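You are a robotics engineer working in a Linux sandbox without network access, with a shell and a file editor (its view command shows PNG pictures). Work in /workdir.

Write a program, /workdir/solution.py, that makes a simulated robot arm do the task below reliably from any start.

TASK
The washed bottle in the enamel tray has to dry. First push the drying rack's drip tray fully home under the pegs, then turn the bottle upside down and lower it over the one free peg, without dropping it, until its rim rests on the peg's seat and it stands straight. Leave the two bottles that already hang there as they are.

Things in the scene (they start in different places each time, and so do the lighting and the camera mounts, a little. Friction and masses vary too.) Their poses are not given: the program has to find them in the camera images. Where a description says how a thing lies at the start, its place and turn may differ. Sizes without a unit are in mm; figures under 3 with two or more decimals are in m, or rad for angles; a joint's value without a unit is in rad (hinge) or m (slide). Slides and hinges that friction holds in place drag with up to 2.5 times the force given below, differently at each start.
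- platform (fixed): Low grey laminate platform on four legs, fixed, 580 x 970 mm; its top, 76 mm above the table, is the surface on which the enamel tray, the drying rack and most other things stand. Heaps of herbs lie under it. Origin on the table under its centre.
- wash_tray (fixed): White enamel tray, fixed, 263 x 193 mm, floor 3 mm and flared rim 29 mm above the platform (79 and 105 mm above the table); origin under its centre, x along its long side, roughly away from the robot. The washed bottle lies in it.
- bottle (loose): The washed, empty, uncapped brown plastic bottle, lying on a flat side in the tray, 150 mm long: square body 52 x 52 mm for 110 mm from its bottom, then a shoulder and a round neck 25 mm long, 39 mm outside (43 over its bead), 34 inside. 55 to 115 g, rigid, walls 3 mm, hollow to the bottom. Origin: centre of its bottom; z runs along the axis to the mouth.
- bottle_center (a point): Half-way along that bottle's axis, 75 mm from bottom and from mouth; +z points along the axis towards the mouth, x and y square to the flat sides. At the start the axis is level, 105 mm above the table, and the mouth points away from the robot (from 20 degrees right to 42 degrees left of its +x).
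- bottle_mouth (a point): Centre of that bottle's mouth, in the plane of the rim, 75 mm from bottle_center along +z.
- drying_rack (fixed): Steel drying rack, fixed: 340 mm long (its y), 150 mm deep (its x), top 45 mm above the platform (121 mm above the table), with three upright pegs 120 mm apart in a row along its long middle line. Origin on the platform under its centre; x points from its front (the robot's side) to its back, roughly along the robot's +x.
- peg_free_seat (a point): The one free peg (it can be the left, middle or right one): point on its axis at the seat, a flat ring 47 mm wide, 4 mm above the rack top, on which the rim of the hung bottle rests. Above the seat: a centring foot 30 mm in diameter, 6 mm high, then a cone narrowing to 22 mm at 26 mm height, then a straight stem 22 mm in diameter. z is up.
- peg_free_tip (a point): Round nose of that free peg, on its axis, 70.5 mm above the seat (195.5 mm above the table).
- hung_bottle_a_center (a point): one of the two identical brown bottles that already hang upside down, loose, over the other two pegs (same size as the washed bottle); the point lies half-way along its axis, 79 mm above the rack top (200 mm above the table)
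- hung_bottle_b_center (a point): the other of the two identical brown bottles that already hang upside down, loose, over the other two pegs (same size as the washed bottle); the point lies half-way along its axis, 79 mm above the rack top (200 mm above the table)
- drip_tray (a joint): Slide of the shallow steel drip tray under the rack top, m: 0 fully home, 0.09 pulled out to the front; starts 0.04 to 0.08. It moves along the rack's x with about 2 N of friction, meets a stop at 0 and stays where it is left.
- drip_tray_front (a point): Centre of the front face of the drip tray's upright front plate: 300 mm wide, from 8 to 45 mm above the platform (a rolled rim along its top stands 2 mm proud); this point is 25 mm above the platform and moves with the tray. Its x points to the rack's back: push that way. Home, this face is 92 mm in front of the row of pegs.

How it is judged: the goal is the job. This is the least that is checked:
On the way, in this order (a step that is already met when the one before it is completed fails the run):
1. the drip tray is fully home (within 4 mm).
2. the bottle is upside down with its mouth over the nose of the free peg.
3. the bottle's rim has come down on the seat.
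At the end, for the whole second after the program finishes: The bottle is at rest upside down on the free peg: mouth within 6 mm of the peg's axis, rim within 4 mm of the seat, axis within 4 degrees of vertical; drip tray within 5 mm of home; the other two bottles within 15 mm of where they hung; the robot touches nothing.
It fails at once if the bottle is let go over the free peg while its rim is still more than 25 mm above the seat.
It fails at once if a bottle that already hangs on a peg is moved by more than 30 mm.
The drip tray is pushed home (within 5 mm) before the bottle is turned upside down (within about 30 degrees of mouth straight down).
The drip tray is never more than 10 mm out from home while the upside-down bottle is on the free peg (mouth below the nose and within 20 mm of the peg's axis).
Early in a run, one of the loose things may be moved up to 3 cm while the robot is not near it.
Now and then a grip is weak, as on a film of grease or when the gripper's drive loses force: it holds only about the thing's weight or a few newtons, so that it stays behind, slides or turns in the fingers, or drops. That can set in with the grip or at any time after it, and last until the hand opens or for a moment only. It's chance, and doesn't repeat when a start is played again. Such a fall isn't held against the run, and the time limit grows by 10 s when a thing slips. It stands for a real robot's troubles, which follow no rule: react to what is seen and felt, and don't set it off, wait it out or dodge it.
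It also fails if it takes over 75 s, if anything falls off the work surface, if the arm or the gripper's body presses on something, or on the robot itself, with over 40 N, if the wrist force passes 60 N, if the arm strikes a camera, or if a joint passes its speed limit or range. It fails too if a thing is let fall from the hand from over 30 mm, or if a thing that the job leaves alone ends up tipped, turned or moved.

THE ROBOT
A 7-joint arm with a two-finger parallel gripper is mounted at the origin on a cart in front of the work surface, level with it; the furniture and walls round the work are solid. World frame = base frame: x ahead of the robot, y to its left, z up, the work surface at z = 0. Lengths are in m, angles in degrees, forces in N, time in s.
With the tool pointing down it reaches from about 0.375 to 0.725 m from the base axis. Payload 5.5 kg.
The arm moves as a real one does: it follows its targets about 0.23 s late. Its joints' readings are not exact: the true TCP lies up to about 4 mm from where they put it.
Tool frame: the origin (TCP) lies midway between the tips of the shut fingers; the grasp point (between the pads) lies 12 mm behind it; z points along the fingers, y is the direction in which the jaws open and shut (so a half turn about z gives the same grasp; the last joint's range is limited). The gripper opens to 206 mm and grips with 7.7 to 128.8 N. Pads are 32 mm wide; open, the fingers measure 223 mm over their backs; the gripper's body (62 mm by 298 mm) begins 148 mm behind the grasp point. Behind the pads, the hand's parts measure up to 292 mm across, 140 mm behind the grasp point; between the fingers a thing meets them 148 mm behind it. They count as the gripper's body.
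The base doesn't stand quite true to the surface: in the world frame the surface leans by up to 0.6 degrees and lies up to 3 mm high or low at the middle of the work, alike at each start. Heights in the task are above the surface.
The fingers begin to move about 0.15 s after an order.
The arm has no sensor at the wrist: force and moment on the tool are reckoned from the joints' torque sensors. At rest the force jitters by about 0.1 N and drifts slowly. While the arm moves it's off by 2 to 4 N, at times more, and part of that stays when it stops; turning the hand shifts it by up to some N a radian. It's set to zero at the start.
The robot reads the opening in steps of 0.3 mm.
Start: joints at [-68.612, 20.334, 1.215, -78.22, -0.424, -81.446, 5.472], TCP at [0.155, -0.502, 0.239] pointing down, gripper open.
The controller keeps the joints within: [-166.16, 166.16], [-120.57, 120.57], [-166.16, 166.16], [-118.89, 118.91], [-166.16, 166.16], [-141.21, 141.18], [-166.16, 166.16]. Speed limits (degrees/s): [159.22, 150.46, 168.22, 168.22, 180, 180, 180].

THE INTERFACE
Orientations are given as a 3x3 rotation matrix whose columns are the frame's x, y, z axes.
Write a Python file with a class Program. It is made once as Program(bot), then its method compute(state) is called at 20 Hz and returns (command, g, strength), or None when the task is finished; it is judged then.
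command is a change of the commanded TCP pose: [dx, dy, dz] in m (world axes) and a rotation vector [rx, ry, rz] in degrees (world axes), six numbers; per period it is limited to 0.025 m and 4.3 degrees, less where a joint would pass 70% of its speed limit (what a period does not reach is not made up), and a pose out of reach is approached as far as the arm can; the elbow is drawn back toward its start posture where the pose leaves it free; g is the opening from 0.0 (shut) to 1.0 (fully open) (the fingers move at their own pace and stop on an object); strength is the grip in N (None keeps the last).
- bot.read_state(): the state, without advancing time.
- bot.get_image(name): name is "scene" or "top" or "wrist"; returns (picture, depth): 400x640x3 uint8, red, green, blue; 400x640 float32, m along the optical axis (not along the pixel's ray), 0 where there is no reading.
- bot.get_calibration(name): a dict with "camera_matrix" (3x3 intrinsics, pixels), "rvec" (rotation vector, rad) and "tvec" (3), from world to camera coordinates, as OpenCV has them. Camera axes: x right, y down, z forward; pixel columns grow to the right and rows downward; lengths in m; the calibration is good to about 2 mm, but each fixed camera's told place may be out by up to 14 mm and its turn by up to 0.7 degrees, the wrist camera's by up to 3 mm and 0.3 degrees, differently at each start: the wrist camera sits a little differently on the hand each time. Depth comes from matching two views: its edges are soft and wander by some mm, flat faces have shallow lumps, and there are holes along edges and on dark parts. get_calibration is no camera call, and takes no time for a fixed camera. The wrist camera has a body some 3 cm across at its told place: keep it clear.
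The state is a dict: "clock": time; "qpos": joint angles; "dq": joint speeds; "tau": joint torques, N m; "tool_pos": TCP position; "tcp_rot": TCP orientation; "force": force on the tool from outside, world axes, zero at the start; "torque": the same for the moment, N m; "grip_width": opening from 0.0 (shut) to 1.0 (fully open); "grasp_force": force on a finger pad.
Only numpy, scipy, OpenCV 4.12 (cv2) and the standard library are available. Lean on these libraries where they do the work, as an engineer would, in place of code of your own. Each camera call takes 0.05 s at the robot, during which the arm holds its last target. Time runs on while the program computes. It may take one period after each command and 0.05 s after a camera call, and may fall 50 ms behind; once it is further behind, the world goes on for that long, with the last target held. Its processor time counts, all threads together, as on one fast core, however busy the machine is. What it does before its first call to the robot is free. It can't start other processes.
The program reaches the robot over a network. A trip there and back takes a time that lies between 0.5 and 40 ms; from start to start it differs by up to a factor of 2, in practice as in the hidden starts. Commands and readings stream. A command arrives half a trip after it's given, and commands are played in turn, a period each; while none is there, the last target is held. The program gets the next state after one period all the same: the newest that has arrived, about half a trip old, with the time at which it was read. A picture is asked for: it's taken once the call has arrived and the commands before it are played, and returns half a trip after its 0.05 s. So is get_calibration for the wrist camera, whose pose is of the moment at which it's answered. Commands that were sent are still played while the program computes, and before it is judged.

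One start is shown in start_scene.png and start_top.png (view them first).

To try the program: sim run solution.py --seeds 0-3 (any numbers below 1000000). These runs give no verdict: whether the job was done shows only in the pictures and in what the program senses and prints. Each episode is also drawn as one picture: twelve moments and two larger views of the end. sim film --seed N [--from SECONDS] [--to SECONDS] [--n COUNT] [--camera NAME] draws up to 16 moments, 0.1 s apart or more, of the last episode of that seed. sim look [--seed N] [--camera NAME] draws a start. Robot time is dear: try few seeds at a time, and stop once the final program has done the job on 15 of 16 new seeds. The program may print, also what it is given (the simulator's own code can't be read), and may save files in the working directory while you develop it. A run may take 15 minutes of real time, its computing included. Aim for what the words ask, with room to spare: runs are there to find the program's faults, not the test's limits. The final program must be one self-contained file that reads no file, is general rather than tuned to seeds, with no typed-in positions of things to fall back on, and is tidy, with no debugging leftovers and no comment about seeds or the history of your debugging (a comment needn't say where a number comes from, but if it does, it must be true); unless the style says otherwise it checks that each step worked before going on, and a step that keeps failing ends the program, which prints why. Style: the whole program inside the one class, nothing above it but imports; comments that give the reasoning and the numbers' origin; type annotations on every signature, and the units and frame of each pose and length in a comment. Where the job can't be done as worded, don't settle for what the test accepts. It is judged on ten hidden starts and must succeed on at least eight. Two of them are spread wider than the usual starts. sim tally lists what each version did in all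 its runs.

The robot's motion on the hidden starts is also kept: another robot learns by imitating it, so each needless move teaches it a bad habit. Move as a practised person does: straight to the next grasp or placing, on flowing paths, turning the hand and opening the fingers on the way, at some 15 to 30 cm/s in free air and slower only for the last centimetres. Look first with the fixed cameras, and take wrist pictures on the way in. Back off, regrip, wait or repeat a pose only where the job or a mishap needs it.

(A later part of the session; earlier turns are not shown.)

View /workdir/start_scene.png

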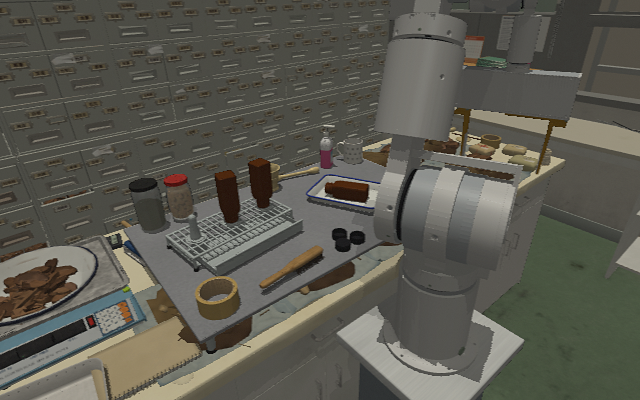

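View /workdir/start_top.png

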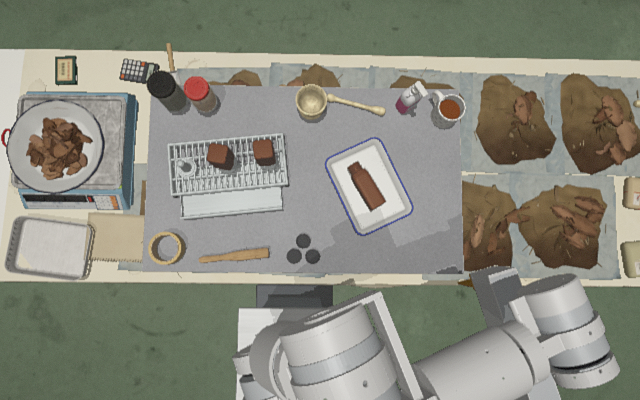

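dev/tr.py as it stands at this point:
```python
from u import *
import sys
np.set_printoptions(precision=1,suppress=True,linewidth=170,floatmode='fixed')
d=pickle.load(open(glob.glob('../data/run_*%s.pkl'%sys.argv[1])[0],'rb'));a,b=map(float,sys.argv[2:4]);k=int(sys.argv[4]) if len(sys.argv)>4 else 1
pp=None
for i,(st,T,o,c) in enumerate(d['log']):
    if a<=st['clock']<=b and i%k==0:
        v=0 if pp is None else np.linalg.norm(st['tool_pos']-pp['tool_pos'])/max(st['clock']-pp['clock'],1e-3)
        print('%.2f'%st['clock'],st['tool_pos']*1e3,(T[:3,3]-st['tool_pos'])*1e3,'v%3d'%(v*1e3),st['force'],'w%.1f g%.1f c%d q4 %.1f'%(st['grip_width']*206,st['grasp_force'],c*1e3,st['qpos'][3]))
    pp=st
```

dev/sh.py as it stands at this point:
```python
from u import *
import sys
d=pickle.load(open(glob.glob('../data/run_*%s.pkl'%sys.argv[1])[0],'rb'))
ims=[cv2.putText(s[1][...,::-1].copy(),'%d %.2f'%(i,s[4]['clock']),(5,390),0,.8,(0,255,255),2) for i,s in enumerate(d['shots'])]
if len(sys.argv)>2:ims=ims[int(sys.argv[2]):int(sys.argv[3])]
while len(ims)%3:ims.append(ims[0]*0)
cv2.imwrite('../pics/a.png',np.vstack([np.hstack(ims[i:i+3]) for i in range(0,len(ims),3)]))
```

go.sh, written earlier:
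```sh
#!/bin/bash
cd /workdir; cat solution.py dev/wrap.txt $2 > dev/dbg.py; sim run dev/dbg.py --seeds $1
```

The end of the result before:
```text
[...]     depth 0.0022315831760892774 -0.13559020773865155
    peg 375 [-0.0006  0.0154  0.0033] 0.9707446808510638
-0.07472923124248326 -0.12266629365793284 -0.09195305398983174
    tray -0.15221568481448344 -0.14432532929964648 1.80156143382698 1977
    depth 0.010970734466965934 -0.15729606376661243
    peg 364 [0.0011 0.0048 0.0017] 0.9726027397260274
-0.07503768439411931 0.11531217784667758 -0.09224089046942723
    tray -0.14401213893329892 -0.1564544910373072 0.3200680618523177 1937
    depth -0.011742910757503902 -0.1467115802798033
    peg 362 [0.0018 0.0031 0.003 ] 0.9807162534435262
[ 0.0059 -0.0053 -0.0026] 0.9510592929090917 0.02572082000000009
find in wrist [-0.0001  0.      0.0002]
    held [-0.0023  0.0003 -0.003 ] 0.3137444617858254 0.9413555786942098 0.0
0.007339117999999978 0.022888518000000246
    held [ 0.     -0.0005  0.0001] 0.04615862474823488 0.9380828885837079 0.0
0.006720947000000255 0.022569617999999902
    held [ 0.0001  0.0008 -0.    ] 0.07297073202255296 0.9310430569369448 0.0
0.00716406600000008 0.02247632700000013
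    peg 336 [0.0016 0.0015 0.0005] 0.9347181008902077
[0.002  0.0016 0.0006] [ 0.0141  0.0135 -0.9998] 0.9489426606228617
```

```bash
cd /workdir; dev/go.sh 1-4 | grep -v -e bounds -e ' rise 0.0' -e ' go '
```

```text
seed 1: ran (16.62 s, 0.66 s of it while the program computed)
  peaks (forces smoothed over 0.04 s; joint_speed as a share of its limit): {'wrist_N': 37.43, 'joint_speed': 0.29}
  printed:
    /workdir/data/run_21681557129.pkl
    0.07 find [ 0.5037 -0.1618  0.1046] [0.9503 0.3106 0.02  ] [-0.0445  0.0719  0.9964] [0.792  0.8885] True
    3.04 tray -0.1455 -0.1417 0.3345 4857
    3.04 depth 0.0088 -0.1525
    5.81 find [ 0.5127 -0.1603  0.1017] [0.951  0.309  0.0119] [-0.0372  0.0762  0.9964] [0.78   0.8899] True
    5.81 plan [  0.0082   3.302    0.0112  15.     -33.9723   0.    ]
    6.79 peg 375 [ 0.0011 -0.0089  0.0026] 0.9894
    6.79 front -0.0922 -0.0748
    8.11 refit [ 0.0011 -0.0149 -0.0013] [0.9499 0.3125 0.0081] [0.951 0.309 0.   ] 0.9199
    9.56 rise 0.12
    At 9.7 s: the hand ran into something.
    12.73 find [ 0.5144 -0.1729  0.1012] [0.9507 0.31   0.0076] [-0.0056 -0.0074  1.    ] [0.7399 0.9509] True
    At 12.7 s: there is no free grasp of the bottle within reach.
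    13.33 find [ 0.5143 -0.1729  0.1012] [0.951  0.3093 0.0023] [-0.0009 -0.005   1.    ] [0.7183 0.9511] True
    At 13.3 s: there is no free grasp of the bottle within reach.
    13.97 find [ 0.5143 -0.173   0.1012] [0.9505 0.3108 0.0029] [-0.004   0.0028  1.    ] [0.7263 0.9506] True
    At 14.0 s: there is no free grasp of the bottle within reach.
    14.57 find [ 0.5141 -0.1729  0.1012] [0.9509 0.3095 0.0009] [ 0.0013 -0.0068  1.    ] [0.7314 0.9492] True
    At 14.6 s: there is no free grasp of the bottle within reach.
    15.20 find [ 0.5142 -0.1731  0.1012] [0.9519 0.3064 0.001 ] [-0.0013  0.0008  1.    ] [0.7133 0.9551] True
    At 15.2 s: there is no free grasp of the bottle within reach.
    Stopped: the bottle could not be hung in 6 tries.
seed 2: ran (26.47 s, 0.4 s of it while the program computed)
  peaks (forces smoothed over 0.04 s; joint_speed as a share of its limit): {'wrist_N': 41.9, 'joint_speed': 0.4}
  printed:
    /workdir/data/run_21681605504.pkl
    0.10 find [ 0.5654 -0.3213  0.104 ] [0.8972 0.4404 0.0333] [-0.0579  0.0427  0.9974] [0.7107 0.8593] True
    3.33 tray -0.1357 -0.1475 -0.102 6181
    3.33 depth -0.0101 -0.1395
    5.46 find [ 0.5553 -0.3195  0.1068] [0.8952 0.4444 0.0331] [-0.062   0.0507  0.9968] [0.7122 0.8662] True
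    5.46 plan [  0.0329  14.2422   0.0127  25.     -38.5377   0.    ]
    6.42 peg 325 [-0.0023  0.     -0.0007] 0.9877
    6.42 front -0.092 -0.0743
    8.45 refit [-0.0007 -0.0039 -0.0047] [0.9027 0.4302 0.0099] [0.8957 0.4446 0.    ] 0.9271
    9.95 rise 0.12
    At 10.2 s: the hand ran into something.
    At 10.5 s: the hand ran into something.
    13.58 find [ 0.5561 -0.3218  0.1026] [0.9013 0.4331 0.0067] [-0.0062 -0.0024  1.    ] [0.77   0.9397] True
    At 13.6 s: there is no free grasp of the bottle within reach.
    14.22 find [ 0.5559 -0.3218  0.1027] [0.9011 0.4335 0.0083] [-0.0039 -0.0111  0.9999] [0.7732 0.9371] True
    At 14.2 s: there is no free grasp of the bottle within reach.
    14.84 find [ 0.556  -0.3219  0.1028] [0.9    0.4357 0.011 ] [-0.0113 -0.0018  0.9999] [0.7925 0.9396] True
    14.84 plan [  0.0314  22.8884   0.0715  45.     -41.46     0.    ]
    15.01 refit [-0.      0.0002 -0.0002] [0.9015 0.4326 0.0076] [0.9001 0.4357 0.    ] 0.938
    16.91 rise 0.12
    17.59 held [0.0015 0.0008 0.0012] 0.2338 0.9305 19.9803
    18.77 held [ 0.0001  0.0001 -0.0002] 0.0202 0.9334 19.971
    19.96 held [ 0.0003 -0.0001  0.0001] 0.4568 0.9373 19.9711
    21.04 held [-0.0001  0.0001 -0.    ] 0.2403 0.9281 19.9776
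    21.09 peg 315 [0.0032 0.0011 0.0022] 0.9335
    21.09 align [-0.001  -0.0031  0.0933] [ 0.0125  0.0029 -0.9999]
    23.54 rim [ 0.0004 -0.0007 -0.0015]
    25.12 end [ 0.001  -0.0002 -0.0016] [ 0.0119  0.0038 -0.9999] 0.9545
    Done: the drip tray is home and the bottle stands on the free peg.
seed 3: ran (18.09 s, 0.22 s of it while the program computed)
  peaks (forces smoothed over 0.04 s; joint_speed as a share of its limit): {'wrist_N': 17.9, 'joint_speed': 0.43}
  printed:
    /workdir/data/run_21681500652.pkl
    0.09 find [ 0.5371 -0.2635  0.1045] [ 0.9979  0.0549 -0.0336] [0.0288 0.0868 0.9958] [0.7627 0.8995] True
    2.67 tray -0.1298 -0.1313 1.2629 6659
    2.67 depth 0.0021 -0.1353
    5.35 find [ 0.5416 -0.2632  0.1046] [0.9976 0.0624 0.0308] [-0.0356  0.0779  0.9963] [0.7663 0.8967] True
    5.35 plan [  0.0587   6.0892   0.0146  35.     -57.0012   1.    ]
    6.40 peg 383 [-0.0008  0.0153  0.0032] 0.9896
    6.40 front -0.0918 -0.0744
    7.58 refit [-0.0009  0.0147 -0.0021] [0.9988 0.0495 0.004 ] [0.998  0.0624 0.    ] 0.9355
    9.03 rise 0.16
    9.77 held [ 0.0015 -0.0003 -0.0006] 0.1855 0.9391 19.9602
    10.95 held [-0.     -0.0008 -0.0001] 0.1224 0.9257 19.9481
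    12.03 held [-0.0001  0.0002 -0.0001] 0.1478 0.9477 19.9521
    12.92 held [ 0.0003 -0.0001  0.0002] 0.261 0.9353 19.9605
    12.97 peg 370 [-0.0021 -0.001  -0.0022] 0.938
    12.97 align [ 0.0024 -0.0007  0.0896] [ 0.0039 -0.0026 -1.    ]
    15.12 rim [ 0.0001 -0.001   0.001 ]
    16.69 end [ 0.0002 -0.0009 -0.0008] [ 0.009   0.0121 -0.9999] 0.958
    Done: the drip tray is home and the bottle stands on the free peg.
seed 4: ran (18.29 s, 0.16 s of it while the program computed)
  peaks (forces smoothed over 0.04 s; joint_speed as a share of its limit): {'wrist_N': 19.3, 'joint_speed': 0.5}
  printed:
    /workdir/data/run_21681543665.pkl
    0.08 find [ 0.4979 -0.3308  0.1034] [ 0.999  -0.0019 -0.045 ] [0.045  0.0967 0.9943] [0.7308 0.8874] True
    3.01 tray -0.1522 -0.1445 1.6148 1916
    3.01 depth 0.011 -0.1575
    5.64 find [ 0.5091 -0.3326  0.0989] [ 0.9992 -0.0047 -0.0402] [0.0404 0.0883 0.9953] [0.7237 0.8752] True
    5.64 plan [ 0.0672  4.7824  0.0155 40.     63.6267 -1.    ]
    6.62 peg 356 [0.0014 0.0047 0.0014] 0.9776
    6.62 front -0.0918 -0.0756
    8.35 refit [0.0071 0.0007 0.0006] [0.9999 0.0136 0.0044] [ 1.     -0.0047  0.    ] 0.8991
    10.53 held [ 0.001  -0.0011 -0.0011] 0.6721 0.9335 19.9638
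    11.71 held [0.0007 0.0001 0.0007] 0.648 0.9338 19.9514
    13.13 held [-0.0003  0.0008 -0.0005] 0.3101 0.9431 19.9658
    13.18 peg 341 [-0.0001  0.0024  0.0032] 0.9123
    13.18 align [-0.0008 -0.0016  0.0847] [ 0.0014 -0.0068 -1.    ]
    15.38 rim [0.0008 0.0001 0.0005]
    16.97 end [ 0.0014  0.0015 -0.0007] [ 0.0107  0.0171 -0.9998] 0.9446
    Done: the drip tray is home and the bottle stands on the free peg.
seed 1 drawn, picture: /workdir/pics/film_16_1.png
seed 2 drawn, picture: /workdir/pics/film_16_2.png
seed 3 drawn, picture: /workdir/pics/film_16_3.png
seed 4 drawn, picture: /workdir/pics/film_16_4.png
4 run
```

```bash
cd /workdir/dev; python3 tr.py 7129 8.6 10.6 1; echo; python3 tr.py 5504 9.0 11 1; echo;  python3 tr.py 5504 21 24.4 2; python3 sh.py 7129 3 9
```

View /workdir/pics/a.png

```text
8.61 [ 491.4 -176.2  161.9] [ 11.4  -2.5 -49.3] v215 [-0.3  5.8  0.9] w82.0 g0.0 c0 q4 -99.4
8.66 [ 493.5 -178.9  152.9] [ 10.7   0.6 -45.9] v191 [0.2 4.9 0.5] w82.0 g0.0 c0 q4 -99.6
8.71 [ 495.5 -180.2  144.7] [ 10.0   2.4 -42.6] v170 [0.3 5.1 1.1] w82.0 g0.0 c0 q4 -99.9
8.76 [ 497.4 -180.7  137.2] [  9.1   3.2 -39.1] v154 [0.3 6.1 0.4] w82.0 g0.0 c0 q4 -100.2
8.81 [ 499.1 -180.8  130.4] [  8.1   3.5 -35.2] v141 [-0.1  5.9  1.6] w82.0 g0.0 c0 q4 -100.6
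8.86 [ 500.9 -180.6  124.0] [  6.8   3.5 -30.7] v132 [-0.4  5.7  2.7] w82.0 g0.0 c0 q4 -100.9
8.91 [ 502.7 -180.1  117.9] [  5.2   3.1 -25.7] v129 [-0.5  4.9  1.5] w82.0 g0.0 c0 q4 -101.2
8.96 [ 504.2 -179.3  111.9] [  3.9   2.3 -20.2] v123 [-0.5  6.3 -0.0] w82.0 g0.0 c0 q4 -101.6
9.01 [ 505.2 -178.3  106.6] [  2.9   1.3 -15.0] v111 [ 1.2  6.0 -0.3] w82.0 g0.0 c0 q4 -101.8
9.06 [ 505.9 -177.5  102.1] [  2.3   0.5 -10.5] v 92 [1.2 6.2 0.4] w82.0 g0.0 c0 q4 -102.1
9.11 [ 506.4 -177.1   98.7] [ 1.7  0.1 -7.1] v 69 [0.2 4.9 0.6] w82.0 g0.0 c0 q4 -102.2
9.16 [ 506.8 -177.0   96.3] [ 1.3  0.0 -4.8] v 47 [0.6 4.7 1.6] w82.0 g0.0 c0 q4 -102.3
9.21 [ 507.3 -177.2   94.9] [ 0.8  0.2 -3.4] v 29 [0.5 5.3 1.8] w82.0 g0.0 c0 q4 -102.4
9.26 [ 507.8 -177.4   94.2] [ 0.4  0.4 -2.7] v 18 [0.2 5.8 1.6] w82.0 g0.0 c0 q4 -102.5
9.31 [ 508.2 -177.5   93.8] [-0.1  0.5 -2.3] v 11 [0.1 6.3 1.4] w82.0 g0.0 c0 q4 -102.5
9.36 [ 508.6 -177.5   93.6] [-0.4  0.5 -2.1] v  8 [-0.0  6.1  1.9] w82.0 g0.0 c0 q4 -102.5
9.41 [ 508.8 -177.3   93.4] [-0.7  0.3 -1.8] v  7 [-0.1  6.1  1.5] w79.0 g0.0 c0 q4 -102.6
9.46 [ 508.9 -177.1   93.1] [-0.8  0.1 -1.6] v  7 [0.1 5.8 1.5] w69.8 g0.0 c0 q4 -102.6
9.51 [ 508.9 -176.8   92.9] [-0.8 -0.2 -1.3] v  7 [0.2 5.7 1.8] w58.3 g0.0 c0 q4 -102.7
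9.56 [ 509.1 -176.6   92.7] [-0.9 -0.4 -1.1] v  5 [-5.3  4.8 22.2] w52.1 g20.0 c16 q4 -102.7
9.61 [ 509.2 -176.6   92.7] [-1.1 -0.4 -0.7] v  3 [-7.0  6.6 31.4] w52.1 g20.0 c0 q4 -102.7
9.66 [ 509.3 -176.7   92.6] [-1.2 -0.3 -0.2] v  1 [-7.4  9.0 36.8] w52.1 g20.0 c0 q4 -102.7
9.71 [ 509.4 -176.7   92.6] [-1.3 -0.3 -0.2] v  1 [-8.5  9.3 40.0] w52.1 g20.0 c0 q4 -102.7
9.76 [ 509.3 -176.7   92.4] [-1.3 -0.3  0.0] v  4 [0.2 5.5 2.4] w52.1 g20.0 c0 q4 -102.7
9.81 [ 509.2 -176.6   92.1] [-1.2 -0.4  0.3] v  7 [0.3 5.0 4.6] w52.1 g20.0 c0 q4 -102.7
9.86 [ 508.9 -176.4   91.8] [-0.9 -0.6  0.6] v  9 [0.3 5.3 3.8] w52.1 g20.0 c0 q4 -102.8
9.91 [ 508.6 -176.4   91.5] [-0.5 -0.6  0.9] v  8 [-0.1  6.0  3.5] w52.1 g20.0 c0 q4 -102.8
9.96 [ 508.3 -176.5   91.3] [-0.3 -0.5  1.2] v  7 [0.1 5.8 3.2] w52.1 g20.0 c2 q4 -102.8
10.01 [ 508.1 -176.6   91.1] [-0.0 -0.4  1.8] v  6 [0.2 5.9 3.2] w52.1 g20.0 c0 q4 -102.8
10.06 [ 507.9 -176.7   90.9] [ 0.2 -0.3  2.9] v  5 [0.5 6.0 3.3] w52.1 g20.0 c0 q4 -102.9
10.11 [ 507.7 -176.7   90.8] [ 0.5 -0.2  4.5] v  4 [0.4 5.9 3.2] w52.1 g20.0 c0 q4 -102.9
10.16 [ 507.6 -176.9   90.9] [0.8 0.0 6.3] v  4 [0.3 5.3 0.8] w52.1 g20.0 c0 q4 -102.9
10.21 [ 507.6 -177.1   91.3] [0.9 0.3 7.9] v  9 [0.4 5.4 0.1] w52.1 g20.0 c0 q4 -102.9
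10.26 [ 508.0 -177.3   92.1] [0.7 0.6 8.8] v 17 [0.3 5.5 0.0] w52.1 g20.0 c0 q4 -102.9
10.31 [ 508.4 -177.7   93.1] [0.5 1.0 8.9] v 23 [ 0.4  5.9 -0.3] w52.1 g20.0 c0 q4 -102.9
10.36 [ 508.5 -177.9   94.3] [0.5 1.3 8.0] v 24 [ 1.1  5.1 -0.1] w52.1 g20.0 c0 q4 -102.9
10.41 [ 507.5 -177.4   95.4] [1.5 0.8 6.2] v 31 [0.4 5.2 0.0] w52.1 g20.0 c0 q4 -102.9
10.46 [ 506.6 -176.8   96.7] [2.4 0.1 3.5] v 33 [0.6 6.2 0.2] w52.1 g20.0 c0 q4 -102.9
10.51 [ 506.7 -176.6   98.2] [ 2.4 -0.1  0.3] v 30 [0.8 6.8 0.5] w52.1 g20.0 c0 q4 -102.8
10.56 [ 507.5 -176.8   99.7] [ 1.6  0.2 -2.9] v 34 [0.3 6.6 0.2] w52.1 g20.0 c0 q4 -102.7

9.00 [ 523.3 -331.1  167.9] [ 18.5   1.4 -50.8] v208 [-1.6  0.1  0.6] w82.0 g0.0 c0 q4 -83.3
9.05 [ 526.4 -333.0  159.1] [ 17.6   4.4 -47.5] v189 [-1.5  0.5  0.3] w82.0 g0.0 c0 q4 -83.6
9.10 [ 529.6 -333.8  151.2] [ 16.5   6.2 -44.3] v172 [-1.0  1.6  0.9] w82.0 g0.0 c0 q4 -84.0
9.15 [ 532.5 -334.1  144.0] [ 15.2   7.3 -41.0] v155 [-1.0 -0.3 -0.3] w82.0 g0.0 c0 q4 -84.3
9.20 [ 535.0 -334.4  137.4] [ 13.9   8.3 -37.4] v141 [-1.6  0.6 -0.3] w82.0 g0.0 c0 q4 -84.6
9.25 [ 537.3 -334.8  131.2] [ 12.5   9.1 -33.2] v132 [-0.8  0.9 -0.3] w82.0 g0.0 c0 q4 -85.0
9.30 [ 539.7 -334.8  125.0] [ 10.7   9.3 -28.3] v131 [-1.6  0.2  0.6] w82.0 g0.0 c0 q4 -85.3
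9.35 [ 541.9 -333.7  119.0] [  8.6   8.4 -22.8] v131 [-0.9  1.0  1.6] w82.0 g0.0 c0 q4 -85.6
9.40 [ 543.9 -331.9  113.3] [  6.8   6.6 -17.3] v126 [-1.6  1.0 -0.1] w82.0 g0.0 c0 q4 -85.9
9.45 [ 545.5 -329.8  108.3] [  5.1   4.5 -12.4] v112 [-1.4  0.2  0.8] w82.0 g0.0 c0 q4 -86.2
9.50 [ 546.9 -328.1  104.4] [ 3.7  2.8 -8.5] v 90 [-1.4  0.6  0.1] w82.0 g0.0 c0 q4 -86.4
9.55 [ 548.1 -326.9  101.6] [ 2.6  1.7 -5.7] v 64 [-1.9  0.5  0.2] w82.0 g0.0 c0 q4 -86.6
9.60 [ 549.1 -326.3   99.8] [ 1.6  1.0 -3.9] v 42 [-2.0  1.0  0.4] w82.0 g0.0 c0 q4 -86.7
9.65 [ 550.0 -325.9   98.9] [ 0.7  0.7 -3.0] v 26 [-1.4  0.9  1.4] w82.0 g0.0 c0 q4 -86.7
9.70 [ 550.9 -325.5   98.5] [-0.2  0.3 -2.6] v 21 [-1.7  1.0  1.3] w82.0 g0.0 c0 q4 -86.8
9.75 [ 551.7 -325.1   98.3] [-1.0 -0.2 -2.4] v 19 [-1.6  1.0  1.6] w82.0 g0.0 c0 q4 -86.8
9.80 [ 552.4 -324.4   98.1] [-1.7 -0.8 -2.2] v 19 [-2.0  1.0  1.0] w80.9 g0.0 c0 q4 -86.8
9.85 [ 553.0 -323.7   97.9] [-2.3 -1.6 -2.0] v 19 [-1.8  1.0  0.6] w73.3 g0.0 c0 q4 -86.9
9.90 [ 553.4 -323.0   97.7] [-2.7 -2.3 -1.8] v 16 [-1.5  0.8 -0.3] w62.4 g0.0 c0 q4 -86.9
9.95 [ 553.3 -322.7   97.3] [-2.7 -2.6 -1.3] v  9 [-3.1  1.9 11.1] w52.1 g20.4 c19 q4 -87.0
10.00 [ 553.3 -322.7   97.3] [-2.7 -2.6 -0.9] v  0 [-10.7   3.0  31.9] w52.1 g20.0 c0 q4 -87.0
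10.05 [ 553.4 -322.7   97.3] [-2.7 -2.5  0.1] v  1 [-9.5  4.6 30.6] w52.1 g20.0 c0 q4 -87.0
10.10 [ 553.5 -322.8   97.3] [-2.8 -2.5  2.1] v  1 [-9.5  4.9 31.8] w52.1 g20.0 c0 q4 -87.0
10.15 [ 553.5 -322.8   97.3] [-2.9 -2.4  5.3] v  1 [-10.6   5.1  34.9] w52.1 g20.0 c0 q4 -87.0
10.20 [ 553.6 -322.9   97.2] [-2.9 -2.4  5.3] v  1 [-11.3   5.4  38.9] w52.1 g20.0 c1 q4 -87.0
10.25 [ 553.6 -322.9   97.2] [-2.9 -2.4  5.3] v  1 [-11.2   5.0  41.3] w52.1 g20.0 c0 q4 -87.0
10.30 [ 553.6 -322.9   97.2] [-3.0 -2.3  5.3] v  1 [-4.4  3.8 27.3] w52.1 g20.0 c0 q4 -87.0
10.35 [ 553.5 -323.0   97.3] [-2.8 -2.2  5.3] v  3 [-0.6  1.8  3.1] w52.1 g20.0 c0 q4 -87.0
10.40 [ 553.1 -323.4   97.3] [-2.5 -1.8  5.2] v 10 [-1.5  0.9 -0.1] w52.1 g20.0 c0 q4 -87.0
10.45 [ 552.9 -323.9   97.6] [-2.2 -1.4  5.0] v 11 [-1.1  0.8 -1.7] w52.1 g20.0 c0 q4 -87.0
10.50 [ 552.5 -324.2   98.1] [-0.8 -1.5 -0.0] v 14 [-1.5  0.5 -2.2] w52.1 g20.0 c4 q4 -87.0
10.55 [ 552.0 -324.3   98.9] [-0.3 -1.5 -0.8] v 19 [-1.5  0.7 -1.6] w52.1 g20.0 c0 q4 -87.0
10.60 [ 551.6 -324.4   99.8] [ 0.1 -1.4 -1.7] v 19 [-1.6  0.7 -1.7] w52.1 g20.0 c0 q4 -87.0
10.65 [ 551.5 -324.9  100.5] [ 0.2 -0.9 -2.4] v 17 [-0.6  0.8 -1.0] w52.1 g20.0 c0 q4 -87.0
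10.70 [ 551.5 -325.2  100.7] [ 0.2 -0.6 -2.6] v  5 [-0.3  1.2 -1.6] w52.1 g20.0 c0 q4 -87.0
10.75 [ 551.6 -325.2  100.7] [ 0.2 -0.5 -2.6] v  2 [-0.6  1.3 -1.8] w52.1 g20.0 c0 q4 -87.0
10.80 [ 551.6 -325.3  100.6] [ 0.1 -0.5 -2.5] v  1 [-0.5  1.3 -1.6] w52.1 g20.0 c3 q4 -87.0
10.85 [ 551.7 -325.3  100.6] [ 0.1 -0.4 -2.1] v  1 [-0.6  0.9 -1.4] w52.1 g20.0 c0 q4 -87.0
10.90 [ 551.6 -325.2  100.5] [ 0.3 -0.3 -1.1] v  5 [-0.3  0.8 -1.6] w52.1 g20.0 c0 q4 -87.0
10.95 [ 551.5 -325.2  100.2] [0.5 0.1 0.3] v  5 [-0.4  0.8 -1.7] w52.1 g20.0 c0 q4 -87.0
11.00 [ 551.6 -325.5  100.0] [0.7 0.8 2.1] v  7 [-0.3  0.4 -1.5] w52.1 g20.0 c0 q4 -87.1

21.09 [591.7 243.4 353.6] [ -1.0   3.3 -11.2] v 19 [-2.0  1.4 -1.8] w52.1 g20.0 c10 q4 -90.2
21.19 [591.1 243.4 350.5] [ 1.4  3.9 -8.8] v 37 [-3.5  0.1 -1.6] w52.1 g20.0 c0 q4 -90.1
21.29 [590.9 244.7 347.1] [ 2.7  2.9 -8.0] v 34 [-3.2  0.7 -2.1] w52.1 g20.0 c0 q4 -89.9
21.39 [591.7 245.6 344.7] [  1.9   1.9 -10.5] v 25 [-2.6 -0.0 -2.2] w52.1 g20.0 c0 q4 -89.4
21.49 [593.0 246.3 342.5] [  0.6   1.2 -15.1] v 27 [-2.6 -0.5 -1.1] w52.1 g20.0 c1 q4 -88.8
21.59 [593.7 247.0 339.1] [ -0.1   0.5 -19.1] v 40 [-2.3 -0.0 -1.4] w52.1 g20.0 c1 q4 -88.6
21.69 [594.2 248.1 334.4] [ -0.6  -0.5 -21.9] v 49 [-2.5 -0.2 -0.4] w52.1 g20.0 c0 q4 -88.6
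21.79 [594.6 248.9 328.6] [ -1.1  -1.3 -23.6] v 63 [-2.2 -0.1 -1.0] w52.1 g20.0 c0 q4 -88.8
21.89 [594.2 248.2 320.8] [ -0.6  -0.7 -23.4] v 81 [-1.8 -1.4 -1.7] w52.1 g20.0 c1 q4 -89.3
21.99 [593.7 247.5 312.7] [ -0.1   0.1 -22.8] v 80 [-2.1 -1.0 -2.0] w52.1 g20.0 c1 q4 -89.9
22.09 [593.6 247.3 305.1] [ -0.1   0.3 -22.6] v 74 [-1.6 -0.3 -1.9] w52.1 g20.0 c0 q4 -90.4
22.19 [593.8 247.4 297.8] [ -0.2   0.2 -22.2] v 73 [-3.0  1.6 -1.1] w52.1 g20.0 c0 q4 -90.7
22.29 [593.8 247.4 290.4] [ -0.2   0.2 -20.1] v 74 [-2.6  0.5 -0.7] w52.1 g20.0 c0 q4 -91.2
22.39 [593.7 247.3 283.0] [ -0.1   0.3 -16.0] v 72 [-1.9 -1.1 -1.4] w52.1 g20.0 c0 q4 -91.5
22.49 [593.6 247.1 276.5] [  0.0   0.5 -10.9] v 62 [-3.4 -1.4 -2.1] w52.1 g20.0 c0 q4 -91.9
22.59 [593.5 247.0 271.5] [ 0.1  0.6 -6.8] v 45 [-3.2 -1.8 -2.9] w52.1 g20.0 c0 q4 -92.0
22.69 [593.5 246.9 268.3] [ 0.1  0.6 -4.4] v 28 [-2.8 -0.7 -2.0] w52.1 g20.0 c0 q4 -92.0
22.79 [593.1 246.4 266.0] [ 0.5  1.2 -2.9] v 22 [-2.8 -0.5 -1.2] w52.1 g20.0 c0 q4 -92.0
22.89 [592.5 245.6 264.3] [ 1.1  1.9 -2.0] v 17 [-2.7 -0.4 -1.6] w52.1 g20.0 c0 q4 -92.0
22.99 [592.8 245.9 263.6] [ 0.8  1.6 -2.0] v  8 [-2.9 -0.0 -1.1] w52.1 g20.0 c1 q4 -91.8
23.09 [593.4 246.7 263.3] [ 0.2  0.8 -2.6] v  9 [-3.0 -0.0 -0.5] w52.1 g20.0 c0 q4 -91.5
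23.19 [593.6 247.1 262.7] [-0.0  0.5 -2.8] v  7 [-3.2 -0.5 -0.5] w52.1 g20.0 c0 q4 -91.2
23.29 [593.6 247.1 261.8] [ 0.0  0.5 -2.7] v  9 [-3.4  0.0 -0.3] w52.1 g20.0 c1 q4 -91.1
23.39 [593.5 247.0 261.0] [ 0.0  0.5 -2.7] v  8 [-3.5  0.1 -0.7] w52.1 g20.0 c0 q4 -90.9
23.49 [593.8 246.9 260.6] [-0.2  0.6 -3.0] v  4 [-3.9 -0.1  2.3] w52.1 g20.0 c1 q4 -90.7
23.59 [594.1 246.8 260.5] [-0.5  0.7  0.0] v  3 [-6.5  0.3 11.2] w52.1 g20.0 c1 q4 -90.5
23.69 [594.3 246.7 260.5] [-0.7  0.9  0.0] v  2 [-6.1  1.0 10.6] w52.1 g20.0 c0 q4 -90.4
23.79 [593.7 247.1 260.0] [-0.1  0.4  0.5] v 12 [-4.4 -0.4  0.3] w60.8 g0.0 c0 q4 -90.1
23.89 [593.6 247.2 260.3] [-0.0  0.3  0.4] v  4 [-3.6 -0.5  1.1] w73.9 g0.0 c2 q4 -89.9
23.99 [593.7 247.2 260.7] [-0.6  0.8  1.7] v  3 [-3.5  0.0  0.8] w75.8 g0.0 c0 q4 -89.6
24.09 [593.6 247.1 260.8] [-2.3  2.4  8.0] v  2 [-3.4  0.1  0.9] w76.0 g0.0 c0 q4 -89.4
24.19 [593.3 247.0 261.5] [-5.3  5.4 19.7] v 10 [-2.7 -0.3  0.1] w76.0 g0.0 c0 q4 -89.2
24.29 [592.9 249.0 263.6] [-9.5  7.5 34.7] v 39 [-3.0 -1.5 -0.9] w76.0 g0.0 c0 q4 -88.7
24.39 [591.1 251.1 269.1] [-12.6   9.8  47.9] v 74 [-1.8 -1.4 -2.8] w76.0 g0.0 c0 q4 -87.8
```

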